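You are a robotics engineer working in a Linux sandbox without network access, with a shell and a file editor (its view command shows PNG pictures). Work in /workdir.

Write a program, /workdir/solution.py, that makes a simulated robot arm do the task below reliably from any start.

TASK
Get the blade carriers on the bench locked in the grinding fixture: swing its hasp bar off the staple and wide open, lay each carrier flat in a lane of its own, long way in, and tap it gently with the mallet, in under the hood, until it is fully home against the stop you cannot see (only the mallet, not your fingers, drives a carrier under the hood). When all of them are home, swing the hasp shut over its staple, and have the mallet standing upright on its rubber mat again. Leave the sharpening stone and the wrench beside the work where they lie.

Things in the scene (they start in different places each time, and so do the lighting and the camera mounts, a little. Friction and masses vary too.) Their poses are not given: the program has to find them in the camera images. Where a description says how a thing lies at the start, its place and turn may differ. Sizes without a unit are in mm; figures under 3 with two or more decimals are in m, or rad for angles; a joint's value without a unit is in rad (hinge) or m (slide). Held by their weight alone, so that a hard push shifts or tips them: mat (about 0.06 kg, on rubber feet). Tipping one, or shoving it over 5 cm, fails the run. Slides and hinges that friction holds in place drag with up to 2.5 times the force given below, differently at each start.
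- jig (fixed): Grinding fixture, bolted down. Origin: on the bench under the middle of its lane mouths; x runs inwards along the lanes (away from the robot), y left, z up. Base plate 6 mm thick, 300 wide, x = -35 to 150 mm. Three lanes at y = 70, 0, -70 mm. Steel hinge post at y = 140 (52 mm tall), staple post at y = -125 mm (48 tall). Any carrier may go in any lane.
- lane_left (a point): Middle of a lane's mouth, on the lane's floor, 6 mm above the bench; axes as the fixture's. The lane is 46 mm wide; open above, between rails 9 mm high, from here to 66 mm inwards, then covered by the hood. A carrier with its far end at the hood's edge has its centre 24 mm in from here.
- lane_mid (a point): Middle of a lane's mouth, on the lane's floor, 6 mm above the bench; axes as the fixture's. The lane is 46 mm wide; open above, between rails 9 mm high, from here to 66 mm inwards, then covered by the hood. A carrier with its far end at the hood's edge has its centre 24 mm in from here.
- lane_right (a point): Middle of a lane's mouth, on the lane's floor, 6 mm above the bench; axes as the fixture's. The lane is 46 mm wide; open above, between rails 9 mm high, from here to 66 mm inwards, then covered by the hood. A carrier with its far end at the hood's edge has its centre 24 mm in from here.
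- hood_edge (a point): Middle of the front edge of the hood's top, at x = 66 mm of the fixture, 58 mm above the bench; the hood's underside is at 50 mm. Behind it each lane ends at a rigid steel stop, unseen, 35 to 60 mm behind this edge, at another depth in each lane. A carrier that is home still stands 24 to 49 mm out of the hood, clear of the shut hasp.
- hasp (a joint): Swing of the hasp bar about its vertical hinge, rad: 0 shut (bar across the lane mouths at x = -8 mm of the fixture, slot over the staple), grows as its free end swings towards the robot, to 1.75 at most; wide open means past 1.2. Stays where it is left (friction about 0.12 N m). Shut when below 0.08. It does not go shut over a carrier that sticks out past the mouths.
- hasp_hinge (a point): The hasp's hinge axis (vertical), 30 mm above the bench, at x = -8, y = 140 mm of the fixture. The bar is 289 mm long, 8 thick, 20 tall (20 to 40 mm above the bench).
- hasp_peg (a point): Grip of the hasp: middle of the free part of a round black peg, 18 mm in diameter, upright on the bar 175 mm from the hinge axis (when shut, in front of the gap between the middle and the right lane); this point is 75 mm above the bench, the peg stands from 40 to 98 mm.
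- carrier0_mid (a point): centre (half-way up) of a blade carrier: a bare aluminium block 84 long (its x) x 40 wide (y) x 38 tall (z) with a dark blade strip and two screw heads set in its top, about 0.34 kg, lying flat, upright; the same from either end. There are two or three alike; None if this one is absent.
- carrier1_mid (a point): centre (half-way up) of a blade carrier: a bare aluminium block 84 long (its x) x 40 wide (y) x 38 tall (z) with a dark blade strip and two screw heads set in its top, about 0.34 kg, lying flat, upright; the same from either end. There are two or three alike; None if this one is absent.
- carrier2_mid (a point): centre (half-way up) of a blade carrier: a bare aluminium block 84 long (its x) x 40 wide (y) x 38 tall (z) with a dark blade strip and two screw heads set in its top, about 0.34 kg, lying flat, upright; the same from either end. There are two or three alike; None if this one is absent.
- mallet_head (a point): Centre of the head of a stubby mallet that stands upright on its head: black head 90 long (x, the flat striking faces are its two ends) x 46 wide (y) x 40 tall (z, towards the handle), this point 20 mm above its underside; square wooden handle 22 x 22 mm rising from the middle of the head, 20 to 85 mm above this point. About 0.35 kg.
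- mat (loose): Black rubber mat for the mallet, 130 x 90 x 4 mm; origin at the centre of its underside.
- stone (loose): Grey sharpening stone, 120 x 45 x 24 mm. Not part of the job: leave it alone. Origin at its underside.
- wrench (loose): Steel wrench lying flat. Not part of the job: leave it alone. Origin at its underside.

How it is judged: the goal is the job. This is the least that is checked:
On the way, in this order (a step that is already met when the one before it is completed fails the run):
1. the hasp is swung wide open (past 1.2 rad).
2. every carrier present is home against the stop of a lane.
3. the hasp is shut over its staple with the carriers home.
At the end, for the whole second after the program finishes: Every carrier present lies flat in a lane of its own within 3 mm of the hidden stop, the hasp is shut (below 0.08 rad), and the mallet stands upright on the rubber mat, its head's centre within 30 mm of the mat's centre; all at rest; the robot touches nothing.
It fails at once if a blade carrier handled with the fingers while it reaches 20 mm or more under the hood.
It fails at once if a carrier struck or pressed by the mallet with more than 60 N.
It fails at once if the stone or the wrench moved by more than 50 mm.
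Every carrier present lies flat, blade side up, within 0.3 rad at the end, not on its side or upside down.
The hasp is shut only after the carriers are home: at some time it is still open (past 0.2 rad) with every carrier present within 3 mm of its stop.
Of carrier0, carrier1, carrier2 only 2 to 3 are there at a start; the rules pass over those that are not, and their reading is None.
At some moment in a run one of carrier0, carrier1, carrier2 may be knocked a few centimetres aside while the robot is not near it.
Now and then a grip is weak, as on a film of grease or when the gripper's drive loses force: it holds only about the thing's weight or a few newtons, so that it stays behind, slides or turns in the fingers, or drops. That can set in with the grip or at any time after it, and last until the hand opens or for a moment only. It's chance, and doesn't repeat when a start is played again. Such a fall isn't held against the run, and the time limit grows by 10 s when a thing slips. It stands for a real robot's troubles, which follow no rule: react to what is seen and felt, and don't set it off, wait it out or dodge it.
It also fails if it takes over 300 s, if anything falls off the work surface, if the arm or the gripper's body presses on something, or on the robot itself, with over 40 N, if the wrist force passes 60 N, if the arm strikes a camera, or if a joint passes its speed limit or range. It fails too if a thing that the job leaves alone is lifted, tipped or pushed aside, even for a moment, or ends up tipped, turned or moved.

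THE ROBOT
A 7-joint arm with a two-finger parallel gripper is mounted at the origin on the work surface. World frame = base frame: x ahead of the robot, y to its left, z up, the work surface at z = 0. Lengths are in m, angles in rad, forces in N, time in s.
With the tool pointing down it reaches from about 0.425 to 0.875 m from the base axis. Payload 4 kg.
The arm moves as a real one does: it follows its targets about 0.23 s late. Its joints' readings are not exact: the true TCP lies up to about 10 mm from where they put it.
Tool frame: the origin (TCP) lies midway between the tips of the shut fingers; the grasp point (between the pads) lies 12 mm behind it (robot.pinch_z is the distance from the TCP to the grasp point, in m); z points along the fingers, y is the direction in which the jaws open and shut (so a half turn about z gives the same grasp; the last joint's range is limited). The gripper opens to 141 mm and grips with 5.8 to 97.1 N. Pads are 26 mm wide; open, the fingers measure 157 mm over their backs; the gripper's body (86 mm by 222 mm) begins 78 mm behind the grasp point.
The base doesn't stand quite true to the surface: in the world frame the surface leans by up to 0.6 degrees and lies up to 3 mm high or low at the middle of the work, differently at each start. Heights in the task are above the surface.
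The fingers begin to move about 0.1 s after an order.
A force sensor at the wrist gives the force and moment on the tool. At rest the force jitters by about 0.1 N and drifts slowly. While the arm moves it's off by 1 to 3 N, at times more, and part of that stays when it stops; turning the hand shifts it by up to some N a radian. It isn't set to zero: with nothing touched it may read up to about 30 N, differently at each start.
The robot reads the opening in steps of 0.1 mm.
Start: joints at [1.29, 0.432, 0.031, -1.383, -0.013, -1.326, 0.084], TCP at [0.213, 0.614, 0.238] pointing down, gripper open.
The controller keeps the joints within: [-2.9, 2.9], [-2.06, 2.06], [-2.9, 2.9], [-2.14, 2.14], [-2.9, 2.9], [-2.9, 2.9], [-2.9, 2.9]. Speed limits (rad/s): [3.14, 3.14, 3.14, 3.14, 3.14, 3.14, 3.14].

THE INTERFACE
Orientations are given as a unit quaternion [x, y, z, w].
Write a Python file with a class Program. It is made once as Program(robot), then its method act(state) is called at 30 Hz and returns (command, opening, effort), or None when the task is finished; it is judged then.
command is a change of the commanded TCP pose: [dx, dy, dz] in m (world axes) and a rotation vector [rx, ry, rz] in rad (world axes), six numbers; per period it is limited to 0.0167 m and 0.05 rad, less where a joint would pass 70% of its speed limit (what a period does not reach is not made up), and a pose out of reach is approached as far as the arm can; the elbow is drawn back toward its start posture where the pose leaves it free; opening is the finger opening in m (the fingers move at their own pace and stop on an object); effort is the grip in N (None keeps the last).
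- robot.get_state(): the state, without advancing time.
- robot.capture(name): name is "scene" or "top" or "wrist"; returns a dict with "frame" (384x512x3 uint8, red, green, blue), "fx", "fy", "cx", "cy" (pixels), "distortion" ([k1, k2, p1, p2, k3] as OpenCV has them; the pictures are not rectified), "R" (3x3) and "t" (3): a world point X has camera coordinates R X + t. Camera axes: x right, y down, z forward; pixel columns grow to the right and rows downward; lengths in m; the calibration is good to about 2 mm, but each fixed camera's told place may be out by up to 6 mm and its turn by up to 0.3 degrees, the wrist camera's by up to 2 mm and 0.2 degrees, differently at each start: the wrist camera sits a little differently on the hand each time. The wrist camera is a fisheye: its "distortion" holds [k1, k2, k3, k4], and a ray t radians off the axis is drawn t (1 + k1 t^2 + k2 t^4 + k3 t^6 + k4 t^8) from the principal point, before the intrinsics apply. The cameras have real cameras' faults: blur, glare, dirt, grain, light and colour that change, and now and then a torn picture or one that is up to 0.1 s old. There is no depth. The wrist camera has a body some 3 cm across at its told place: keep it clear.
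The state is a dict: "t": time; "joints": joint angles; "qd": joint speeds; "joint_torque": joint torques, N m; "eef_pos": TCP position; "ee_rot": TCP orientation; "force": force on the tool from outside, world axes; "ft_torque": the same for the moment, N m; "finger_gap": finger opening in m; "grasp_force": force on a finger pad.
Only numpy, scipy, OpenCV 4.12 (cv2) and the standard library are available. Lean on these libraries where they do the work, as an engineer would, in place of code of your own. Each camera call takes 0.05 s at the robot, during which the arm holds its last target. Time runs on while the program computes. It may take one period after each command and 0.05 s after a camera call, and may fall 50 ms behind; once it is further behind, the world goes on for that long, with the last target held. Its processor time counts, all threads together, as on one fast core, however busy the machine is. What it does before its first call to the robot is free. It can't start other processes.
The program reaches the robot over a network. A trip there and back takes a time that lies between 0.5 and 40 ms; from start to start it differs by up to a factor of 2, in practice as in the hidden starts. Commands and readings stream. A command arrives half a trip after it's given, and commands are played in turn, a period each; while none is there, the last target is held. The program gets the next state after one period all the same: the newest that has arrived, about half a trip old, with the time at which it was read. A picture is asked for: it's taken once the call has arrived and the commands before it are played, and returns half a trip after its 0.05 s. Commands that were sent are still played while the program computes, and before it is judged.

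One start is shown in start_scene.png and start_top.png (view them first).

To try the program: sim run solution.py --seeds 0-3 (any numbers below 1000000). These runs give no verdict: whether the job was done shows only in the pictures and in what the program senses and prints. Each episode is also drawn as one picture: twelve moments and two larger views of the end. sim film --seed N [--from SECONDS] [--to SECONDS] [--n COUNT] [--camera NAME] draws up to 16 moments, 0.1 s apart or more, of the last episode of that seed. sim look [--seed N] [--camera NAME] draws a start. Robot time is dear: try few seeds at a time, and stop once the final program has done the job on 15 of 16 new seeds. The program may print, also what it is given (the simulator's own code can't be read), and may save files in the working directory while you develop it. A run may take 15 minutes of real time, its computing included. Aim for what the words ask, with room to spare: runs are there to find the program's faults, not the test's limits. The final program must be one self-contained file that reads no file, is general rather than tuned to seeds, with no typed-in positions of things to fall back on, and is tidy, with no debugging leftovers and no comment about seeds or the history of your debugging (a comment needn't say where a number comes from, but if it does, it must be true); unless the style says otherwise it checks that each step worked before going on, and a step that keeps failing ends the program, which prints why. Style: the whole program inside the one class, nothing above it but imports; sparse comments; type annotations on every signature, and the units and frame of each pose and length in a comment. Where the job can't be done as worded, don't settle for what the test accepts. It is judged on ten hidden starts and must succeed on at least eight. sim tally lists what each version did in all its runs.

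View /workdir/start_scene.png

View /workdir/start_top.png

```bash
cd /workdir; ls -la; sim --help; sim run --help; sim film --help; sim look --help; nproc; python3 -V
```

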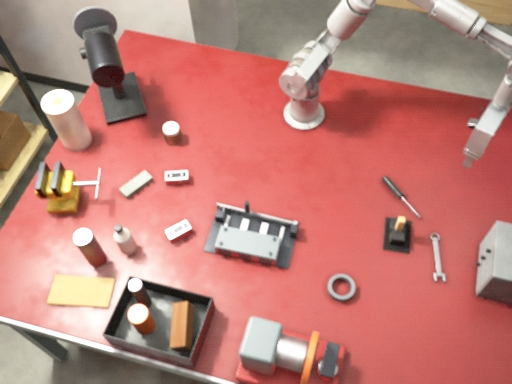

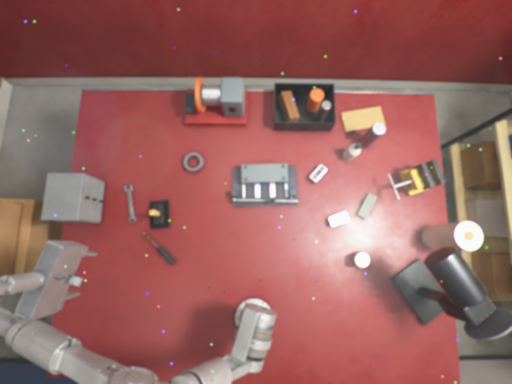

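```text
total 492
drwxr-xr-x  3 agent agent   4096 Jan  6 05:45 .
drwxr-xr-x 23 root  root    4096 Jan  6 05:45 ..
drwxr-xr-x  2 agent agent   4096 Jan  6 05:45 pics
-rw-r--r--  1 agent agent 280698 Jan  1  1970 start_scene.png
-rw-r--r--  1 agent agent 208647 Jan  1  1970 start_top.png
usage: sim [-h] {run,look,film,tally} ...

positional arguments:
  {run,look,film,tally}

options:
  -h, --help            show this help message and exit
usage: sim run [-h] [--seeds SEEDS] [--film] program

positional arguments:
  program

options:
  -h, --help     show this help message and exit
  --seeds SEEDS
  --film
usage: sim film [-h] [--seed SEED] [--from START] [--to STOP] [--n N]
                [--camera CAMERA]

options:
  -h, --help       show this help message and exit
  --seed SEED
  --from START
  --to STOP
  --n N
  --camera CAMERA
usage: sim look [-h] [--seed SEED] [--camera CAMERA]

options:
  -h, --help       show this help message and exit
  --seed SEED
  --camera CAMERA
4
Python 3.13.15
```

```bash
cd /workdir; for s in 1 2 3; do sim look --seed $s --camera top; done; sim look --seed 1 --camera wrist; sim look --seed 1; ls pics; sim tally; python3 -c "import cv2,scipy,matplotlib;print(cv2.__version__)"
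```

```text
picture: /workdir/pics/look_1.png
picture: /workdir/pics/look_2.png
picture: /workdir/pics/look_3.png
picture: /workdir/pics/look_4.png
picture: /workdir/pics/look_5.png
look_1.png
look_2.png
look_3.png
look_4.png
look_5.png
no runs yet
Traceback (most recent call last):
  File "<string>", line 1, in <module>
    import cv2,scipy,matplotlib;print(cv2.__version__)
    ^^^^^^^^^^^^^^^^^^^^^^^^^^^
ModuleNotFoundError: No module named 'matplotlib'
```

```bash
cd /workdir; python3 -c "
import cv2,numpy as np
I=[cv2.imread(f'pics/look_{i}.png') for i in range(1,6)]
print([i.shape for i in I])
cv2.imwrite('pics/m.png',np.vstack([np.hstack(I[:2]),np.hstack(I[2:4])]))"
```

View /workdir/pics/m.png

View /workdir/pics/look_5.png

```text
[(384, 512, 3), (384, 512, 3), (384, 512, 3), (384, 512, 3), (384, 512, 3)]
```

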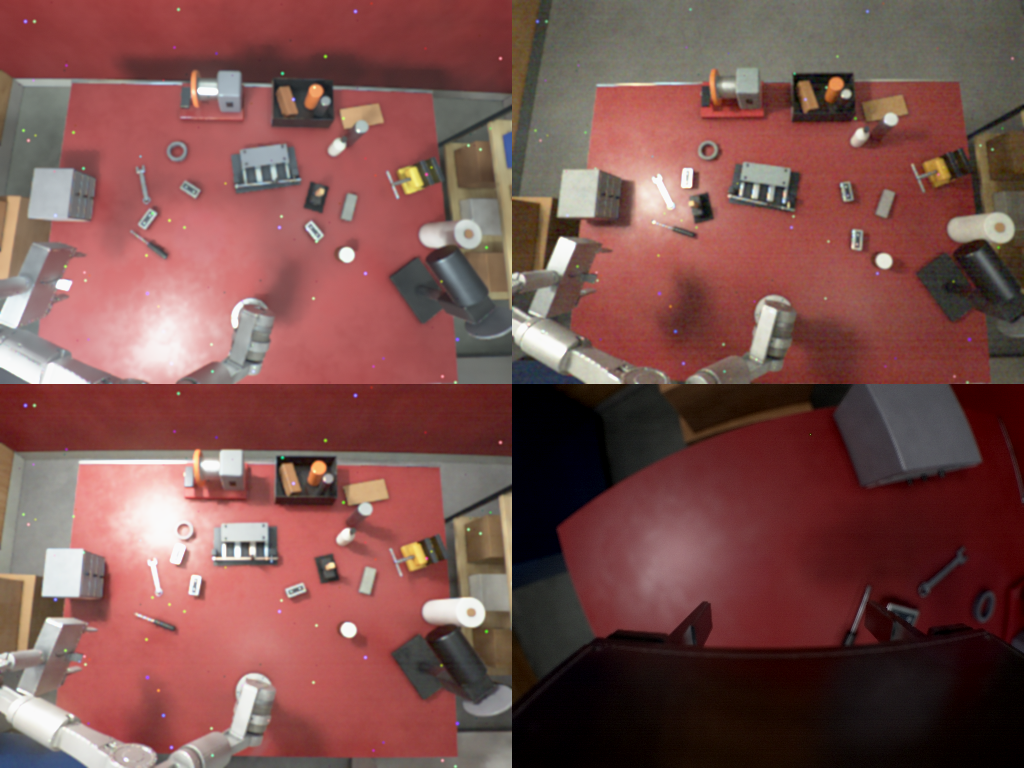

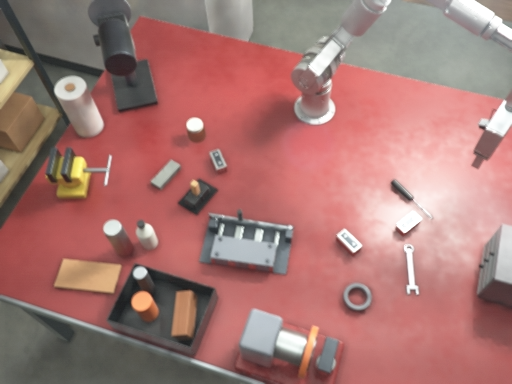

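```bash
cd /workdir; mkdir -p data; cat > probe.py <<'E'
import numpy as np, pickle, time
from scipy.spatial.transform import Rotation as Ro
class Program:
    def __init__(s,robot):
        s.r=robot
    def act(s,st):
        np.set_printoptions(precision=4,suppress=True)
        print(st, s.r.pinch_z, [a for a in dir(s.r) if a[0]!='_'])
        D={}
        Rt=Ro.from_quat(st['ee_rot']).as_matrix(); print(Rt)
        for n in ['scene','top','wrist']:
            D[n]=[s.r.capture(n) for i in range(3)]
            c=D[n][0]
            R=np.array(c['R']);t=np.array(c['t'])
            print(n,{k:v for k,v in c.items() if k!='frame'},-R.T@t)
        print(Rt.T@R.T, Rt.T@(-R.T@t-st['eef_pos']))
        pickle.dump(D,open('data/probe_%d.pkl'%int(D['top'][0]['frame'].sum()),'wb'))
        return None
E
sim run probe.py --seeds 1; ls data; sim tally
```

```text
seed 1: ran (1.96 s)
  peaks (forces smoothed over 0.04 s; joint_speed as a share of its limit): {'wrist_N': 0.99, 'joint_speed': 0.0}
  printed:
    {'t': 0.0, 'joints': array([ 1.2934,  0.4325,  0.0342, -1.3834, -0.0131, -1.3262,  0.0857]), 'qd': array([-0.0005, -0.    ,  0.0002,  0.0028, -0.004 ,  0.0012,  0.0011]), 'joint_torque': array([ -0.6407, -43.8316,  -2.0206,  18.8914,  -1.5579,  -0.0549,
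             0.0536]), 'eef_pos': array([0.2088, 0.6156, 0.2382]), 'ee_rot': array([ 0.8133,  0.5818, -0.0007, -0.0005]), 'force': array([ 0.7045, -4.8414, -2.1507]), 'ft_torque': array([-0.0506,  0.0086, -0.0534]), 'grasp_force': 0.0, 'finger_gap': 0.140488} 0.0115 ['MotionError', 'capture', 'get_state', 'pinch_z']
    [[ 0.3229  0.9464 -0.0017]
     [ 0.9464 -0.3229  0.0001]
     [-0.0005 -0.0016 -1.    ]]
    scene {'fx': 529.7600000000001, 'fy': 529.7600000000001, 'cx': 269.65999999999997, 'cy': 205.58, 'distortion': array([0.0486, 0.    , 0.    , 0.    , 0.    ]), 'R': array([[-0.3165,  0.9486, -0.0076],
           [ 0.823 ,  0.2706, -0.4994],
           [-0.4717, -0.1643, -0.8663]]), 't': array([ 0.1798, -0.397 ,  2.1379])} [1.392  0.2882 1.6552]
    top {'fx': 267.2, 'fy': 267.2, 'cx': 258.4714285714286, 'cy': 197.44285714285712, 'distortion': array([-0.0299,  0.    ,  0.    ,  0.    ,  0.    ]), 'R': array([[ 0.0144, -0.9995,  0.0269],
           [-0.9885, -0.0183, -0.1503],
           [ 0.1507, -0.0244, -0.9883]]), 't': array([-0.0277,  0.5098,  1.1342])} [0.3334 0.0093 1.1983]
    wrist {'fx': 239.95520000000002, 'fy': 239.9584, 'cx': 252.5688, 'cy': 200.2584, 'distortion': array([-0.0233, -0.0003, -0.0001, -0.0005]), 'R': array([[ 0.9465, -0.3228, -0.0002],
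           [-0.3134, -0.9192,  0.2383],
           [-0.0771, -0.2255, -0.9712]]), 't': array([0.0253, 0.5995, 0.5948])} [0.2098 0.6933 0.4348]
    [[ 0.0002 -0.9713 -0.2378]
     [ 1.     -0.0002  0.0014]
     [-0.0014 -0.2378  0.9713]] [ 0.0738 -0.0245 -0.1965]
1 run
probe_58383454.pkl
version 1, probe.py: 1 runs, on seeds 1; peak wrist force 1 N, highest fall 0 mm, largest shift of a thing to be left alone 0 mm
The program as it stands hasn't run.
```

```bash
cd /workdir; cat > probe.py <<'E'
import numpy as np, pickle, time, os
from scipy.spatial.transform import Rotation as Ro
class Program:
    def __init__(s,robot):
        s.r=robot; s.g=s.run(); s.D=[]
    def act(s,st):
        s.st=st
        return next(s.g,None)
    def cap(s,n):
        c=s.r.capture(n); c['name']=n; c['st']=s.st; s.D.append(c)
    def move(s,p,yaw,T):
        R=Ro.from_euler('z',yaw)*Ro.from_euler('x',np.pi)
        d=np.r_[np.array(p)-s.p,(R*s.R.inv()).as_rotvec()]
        u=np.linspace(0,1,int(T*30)+1); u=np.diff(u*u*(3-2*u))
        for k in u: yield d*k,0.14,None
        s.p=np.array(p);s.R=R
        for i in range(21):
            yield np.zeros(6),0.14,None
            if i%5==0: print(i,(s.st['eef_pos']-s.p)*1000,s.st['force'])
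        print(s.st['joints'],(R*Ro.from_quat(s.st['ee_rot']).inv()).as_rotvec())
    def run(s):
        np.set_printoptions(precision=3,suppress=True)
        s.p=s.st['eef_pos'].copy(); s.R=Ro.from_quat(s.st['ee_rot'])
        s.cap('top');s.cap('scene')
        for a,r,z in [(0.8,.55,.2),(0.4,.55,.2),(0,.55,.2),(0,.55,.13),(-.4,.55,.2),(-.8,.55,.2),(0.3,.36,.2)]:
            yield from s.move([r*np.cos(a),r*np.sin(a),z],a,1.2 if r>.4 else 2.5)
            s.cap('wrist')
        pickle.dump(s.D,open('data/sv_%d.pkl'%int(s.D[0]['frame'].sum()),'wb'))
E
sim run probe.py --seeds 1-2; ls -tr data
cat > mont.py <<'E'
import cv2,numpy as np
def mont(I,fn,n=3):
    I=list(I)
    while len(I)%n: I.append(np.zeros_like(I[0]))
    cv2.imwrite(fn,np.vstack([np.hstack(I[i:i+n]) for i in range(0,len(I),n)])[...,::-1])
E
python3 -c "
import pickle,glob
from mont import *
for i,f in enumerate(sorted(glob.glob('data/sv*'))):
    mont([c['frame'] for c in pickle.load(open(f,'rb'))],f'pics/m{i}.png')"
```

View /workdir/pics/m0.png

View /workdir/pics/m1.png

```text
seed 1: ran (16.58 s)
  peaks (forces smoothed over 0.04 s; joint_speed as a share of its limit): {'wrist_N': 2.65, 'joint_speed': 0.2}
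  printed:
    0 [-8.718 16.578  5.463] [ 2.094 -6.648 -1.193]
    5 [-0.026  4.297  1.671] [ 0.215 -5.259 -2.248]
    10 [2.405 0.496 0.754] [ 0.06  -5.903 -2.249]
    15 [ 3.214 -0.632  0.346] [-0.116 -5.52  -1.884]
    20 [ 3.013 -0.426  0.286] [ 0.24  -5.562 -2.036]
    [ 1.     0.306 -0.148 -1.669  0.047 -1.17   0.043] [0.    0.001 0.003]
    0 [-7.527 10.8    1.21 ] [-1.341 -7.797 -2.391]
    5 [ 1.243 -0.258  0.891] [-1.126 -6.199 -2.12 ]
    10 [ 3.082 -1.083  0.351] [-1.162 -5.476 -2.345]
    15 [ 3.652 -0.402 -0.175] [-1.181 -5.391 -2.431]
    20 [ 4.025  0.814 -0.617] [-1.337 -5.294 -2.385]
    [ 0.649  0.324 -0.209 -1.653  0.07  -1.172  0.025] [0.002 0.    0.001]
    0 [-1.699 14.78   1.23 ] [-3.065 -6.143 -1.518]
    5 [1.891 0.058 1.016] [-2.386 -6.034 -2.05 ]
    10 [ 3.344 -0.819  0.387] [-2.547 -4.947 -2.285]
    15 [ 4.251 -0.793 -0.342] [-2.623 -5.126 -2.26 ]
    20 [ 5.083 -0.864 -0.841] [-2.985 -5.201 -2.365]
    [ 0.27   0.333 -0.237 -1.645  0.081 -1.174  0.018] [ 0.002 -0.001  0.004]
    0 [ 4.091 -1.514  7.345] [-2.582 -5.648 -2.662]
    5 [ 4.126 -1.537  2.252] [-2.427 -5.316 -1.911]
    10 [ 4.191 -1.507  0.683] [-2.512 -5.001 -2.092]
    15 [ 4.083 -1.509 -0.165] [-2.496 -5.166 -1.544]
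    20 [ 3.951 -1.594 -0.873] [-2.077 -5.212 -1.845]
    [ 0.195  0.376 -0.142 -1.751  0.059 -1.02   0.037] [ 0.002 -0.002  0.005]
    0 [ 5.277 16.29  -7.578] [-3.535 -4.524 -2.004]
    5 [ 3.534  1.707 -1.541] [-3.583 -4.823 -1.418]
    10 [ 3.644 -0.451 -0.765] [-3.308 -3.885 -1.92 ]
    15 [ 4.22  -0.811 -0.364] [-3.518 -4.042 -1.742]
    20 [ 5.027 -1.221  0.574] [-3.595 -4.059 -2.209]
    [-0.151  0.323 -0.205 -1.651  0.069 -1.173  0.032] [0.002 0.001 0.004]
    0 [12.138 14.578  1.163] [-3.827 -3.264 -1.658]
    5 [3.88  1.358 1.054] [-4.276 -3.666 -2.401]
    10 [ 4.058 -0.431  0.383] [-3.588 -2.813 -1.985]
    15 [ 4.691 -1.065 -0.309] [-3.672 -2.867 -2.175]
    20 [ 5.269 -1.712 -0.83 ] [-3.905 -2.939 -2.499]
    [-0.525  0.333 -0.236 -1.646  0.081 -1.174  0.025] [ 0.001 -0.002  0.004]
    0 [  2.476 -14.757   0.463] [-2.301 -4.675 -2.497]
    5 [ 2.678 -4.243  0.185] [-1.307 -5.427 -2.146]
    10 [ 3.381 -1.514  0.084] [-1.367 -5.457 -1.934]
    15 [ 3.912 -2.619  0.076] [-1.39  -5.926 -2.098]
    20 [ 4.247 -4.475  0.119] [-1.581 -5.966 -2.232]
    [ 0.329 -0.089  0.083 -2.109  0.007 -1.123  0.122] [ 0.001 -0.001  0.013]
seed 2: ran (16.51 s)
  peaks (forces smoothed over 0.04 s; joint_speed as a share of its limit): {'wrist_N': 2.39, 'joint_speed': 0.21}
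  printed:
    0 [-12.366  17.136   5.113] [ 0.164 -3.902 -8.459]
    5 [-3.523  3.495  1.632] [ 0.294 -2.754 -7.76 ]
    10 [-0.294 -0.501  0.718] [-0.382 -2.745 -7.342]
    15 [-0.281 -0.739  0.323] [-0.865 -2.418 -7.48 ]
    20 [ 0.268 -0.404  0.259] [-0.564 -2.105 -7.313]
    [ 1.003  0.303 -0.147 -1.673  0.047 -1.17   0.043] [ 0.001  0.    -0.001]
    0 [-11.34   10.707   1.088] [-0.301 -3.9   -6.996]
    5 [-2.506 -0.073  0.839] [-0.872 -3.36  -7.014]
    10 [-0.801 -0.907  0.295] [-1.013 -2.595 -7.123]
    15 [-0.147 -0.301 -0.173] [-1.038 -2.531 -6.871]
    20 [ 0.282  0.639 -0.666] [-0.804 -2.456 -7.088]
    [ 0.653  0.32  -0.21  -1.659  0.069 -1.174  0.023] [ 0.003 -0.003 -0.004]
    0 [-5.337 13.662  1.232] [-1.777 -3.137 -7.603]
    5 [-1.8    0.005  0.984] [-1.558 -3.677 -7.302]
    10 [-0.45  -0.555  0.369] [-1.556 -2.539 -7.022]
    15 [ 0.411  0.095 -0.348] [-1.459 -2.491 -7.193]
    20 [ 1.272  1.868 -0.84 ] [-1.867 -2.374 -7.526]
    [ 0.278  0.329 -0.239 -1.652  0.081 -1.175  0.013] [ 0.002 -0.004 -0.006]
    0 [ 0.199 -1.276  6.931] [-1.627 -2.818 -7.134]
    5 [ 0.26  -1.291  2.089] [-1.558 -2.731 -7.382]
    10 [ 0.327 -1.286  0.626] [-1.485 -2.528 -6.913]
    15 [ 0.217 -1.345 -0.176] [-1.687 -2.637 -7.327]
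    20 [ 0.062 -1.334 -0.915] [-1.569 -2.568 -7.213]
    [ 0.198  0.372 -0.144 -1.758  0.059 -1.021  0.032] [ 0.002 -0.004 -0.001]
    0 [ 1.325 14.303 -6.982] [-1.941 -4.321 -8.202]
    5 [-0.499  1.217 -1.374] [-2.114 -3.409 -6.637]
    10 [-0.103 -0.199 -0.745] [-1.914 -2.697 -7.039]
    15 [ 0.798  0.13  -0.364] [-1.861 -2.718 -7.203]
    20 [2.33  1.65  0.574] [-1.983 -2.523 -7.512]
    [-0.145  0.319 -0.208 -1.657  0.069 -1.174  0.024] [ 0.001 -0.002 -0.007]
    0 [ 7.053 13.051  1.247] [-3.204 -2.807 -6.296]
    5 [-0.233  1.186  0.959] [-3.065 -3.23  -7.242]
    10 [ 0.328 -0.204  0.359] [-2.27  -2.194 -7.203]
    15 [ 1.484 -0.329 -0.35 ] [-2.314 -2.089 -7.231]
    20 [ 3.527  0.5   -0.849] [-2.02  -2.162 -7.367]
    [-0.522  0.33  -0.238 -1.65   0.081 -1.175  0.015] [-0.001 -0.004 -0.007]
    0 [ -0.171 -13.835   0.346] [-1.83  -2.373 -7.414]
    5 [-0.276 -3.918  0.172] [-1.255 -1.586 -6.854]
    10 [-0.209 -1.478  0.079] [-1.225 -2.546 -7.387]
    15 [-0.041 -1.439  0.044] [-1.338 -2.583 -7.118]
    20 [ 0.36  -3.296  0.089] [-1.364 -2.612 -6.939]
    [ 0.352 -0.093  0.068 -2.111  0.006 -1.126  0.123] [ 0.002 -0.002  0.005]
seed 1 drawn, picture: /workdir/pics/film_3_1.png
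seed 2 drawn, picture: /workdir/pics/film_3_2.png
2 run
probe_58383454.pkl
sv_63775439.pkl
sv_64913074.pkl
```

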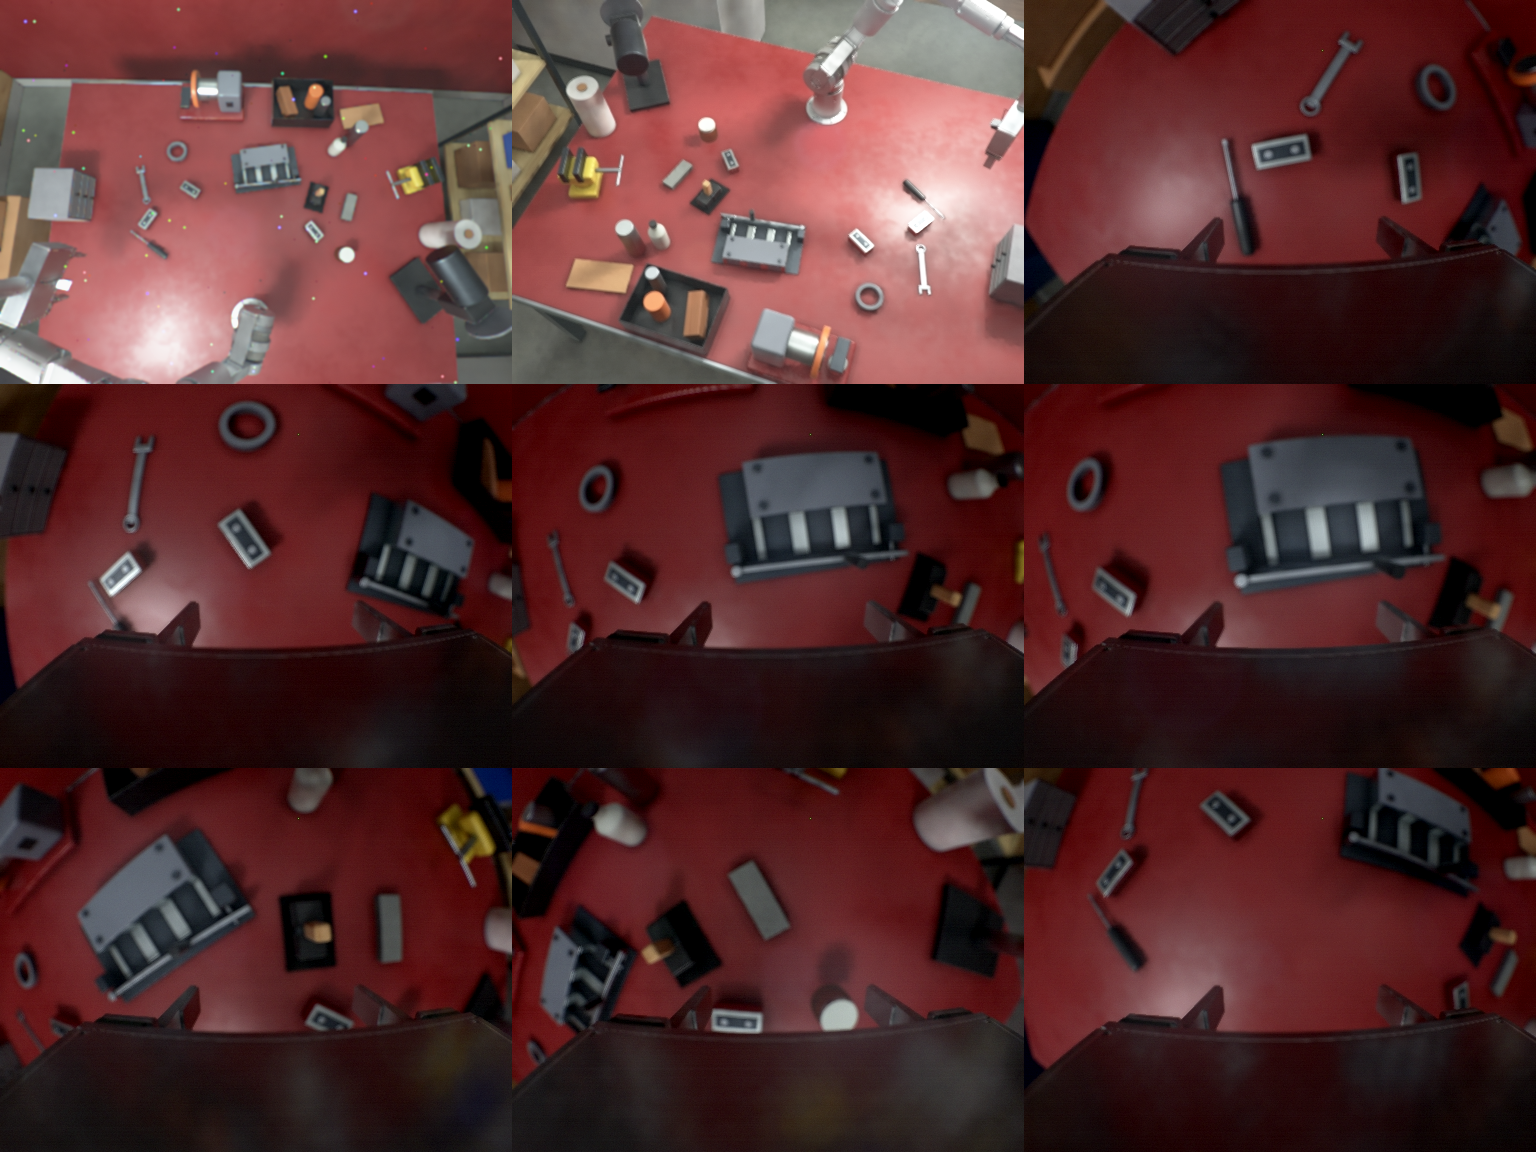

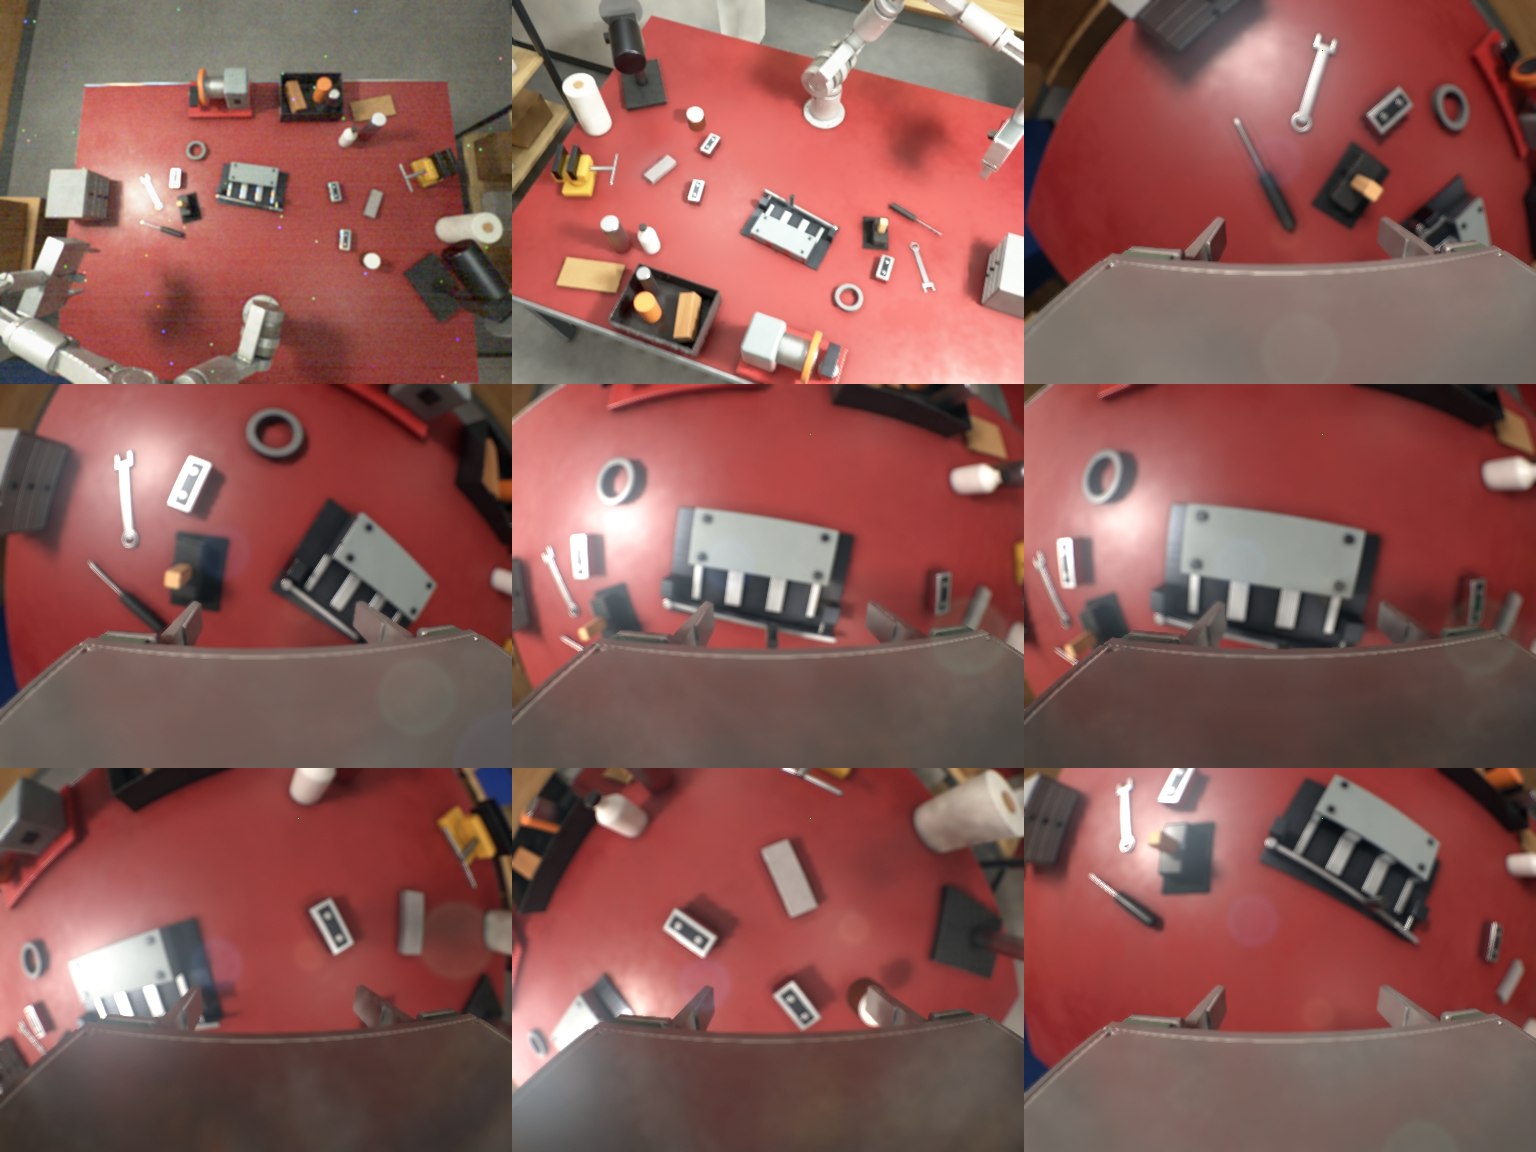

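```bash
cd /workdir; cat > vis.py <<'E'
import cv2,numpy as np,pickle,glob
from mont import mont
from scipy.spatial.transform import Rotation as Ro
np.set_printoptions(precision=4,suppress=True,linewidth=160)
def proj(c,X):
    P=X@c['R'].T+c['t']; k=c['distortion']
    if len(k)==4:
        r=np.hypot(P[...,0],P[...,1])+1e-12; t=np.arctan2(r,P[...,2]); s=t*(1+k[0]*t**2+k[1]*t**4+k[2]*t**6+k[3]*t**8)/r
    else:
        r2=(P[...,0]**2+P[...,1]**2)/P[...,2]**2; s=(1+k[0]*r2)/P[...,2]
    return np.stack([c['fx']*P[...,0]*s+c['cx'],c['fy']*P[...,1]*s+c['cy']],-1).astype(np.float32)
def ortho(c,x,y,yaw,z,half,res):
    u=np.arange(half,-half,-res); A,B=np.meshgrid(u,u,indexing='ij')
    X=np.stack([x+A*np.cos(yaw)-B*np.sin(yaw),y+A*np.sin(yaw)+B*np.cos(yaw),A*0+z],-1)
    return cv2.remap(c['frame'],proj(c,X),None,cv2.INTER_CUBIC)
def gam(I,g=.6): return (255*(I/max(1,np.percentile(I,99.8))).clip(0,1)**g).astype(np.uint8)
E
python3 -c "
from vis import *
A,B=[pickle.load(open(f,'rb')) for f in sorted(glob.glob('data/sv*'))]
for c in A[2:]+B[2:]:
    Rt=Ro.from_quat(c['st']['ee_rot']).as_matrix(); print(Rt.T@(-c['R'].T@c['t']-c['st']['eef_pos']),Ro.from_matrix(Rt.T@c['R'].T).as_rotvec(),c['st']['qd'])
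mont([gam(ortho(A[5],.66,-.06,.12,.015,.2,.0006)),gam(ortho(B[5],.56,0,-.15,.015,.2,.0006)),gam(ortho(A[6],.51,-.3,0,.044,.1,.0003),.45),gam(ortho(B[3],.48,.3,0,.044,.1,.0003))],'pics/m.png',2)
"
```

View /workdir/pics/m.png

```text
[ 0.0737 -0.0251 -0.1964] [-0.1897 -0.1875  1.5617] [-0.0163 -0.0085  0.0389 -0.0077 -0.0168  0.0025  0.0126]
[ 0.0739 -0.0251 -0.1964] [-0.1897 -0.1876  1.5617] [-0.0292 -0.0005  0.0601  0.0003 -0.0261 -0.0014  0.0195]
[ 0.0739 -0.0249 -0.1966] [-0.1893 -0.1874  1.5621] [-0.0532 -0.0097  0.0699 -0.0024 -0.0282 -0.0021  0.0243]
[ 0.0738 -0.0249 -0.1963] [-0.1897 -0.1878  1.5621] [-0.0239 -0.0015  0.0332 -0.006  -0.0149  0.0013  0.0153]
[ 0.0738 -0.0248 -0.1967] [-0.1893 -0.1874  1.5621] [-0.0458 -0.0146  0.0571 -0.0001 -0.0238  0.0006  0.0197]
[ 0.0739 -0.0248 -0.1966] [-0.1894 -0.1875  1.5621] [-0.054  -0.0097  0.0695 -0.0019 -0.0279 -0.0025  0.0225]
[ 0.0738 -0.0249 -0.1965] [-0.1894 -0.1874  1.562 ] [ 0.067   0.0102 -0.0641  0.0116 -0.0104  0.0077  0.0091]
[ 0.0738 -0.0248 -0.1965] [-0.1893 -0.1874  1.5622] [-0.0308 -0.0072  0.0383 -0.0096 -0.0176  0.017   0.0134]
[ 0.0738 -0.025  -0.1964] [-0.1896 -0.1876  1.5619] [-0.0341  0.0013  0.0585 -0.0007 -0.0258 -0.0004  0.0202]
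[ 0.0738 -0.0251 -0.1966] [-0.1894 -0.1874  1.5617] [-0.0288 -0.0127  0.0707 -0.0018 -0.0265  0.0012  0.0239]
[ 0.0737 -0.0248 -0.1964] [-0.1896 -0.1877  1.5621] [-0.0249 -0.0008  0.033  -0.0067 -0.0151  0.0029  0.0118]
[ 0.0738 -0.0251 -0.1966] [-0.1889 -0.1877  1.5617] [-0.0252 -0.0178  0.0686 -0.0013 -0.0261 -0.001   0.02  ]
[ 0.0738 -0.0251 -0.1966] [-0.1891 -0.1878  1.5617] [-0.043  -0.0162  0.0882 -0.002  -0.026  -0.002   0.0239]
[ 0.0738 -0.0247 -0.1965] [-0.1895 -0.1876  1.5625] [ 0.0439  0.0127 -0.0586  0.0113 -0.0108  0.0037  0.0096]
```

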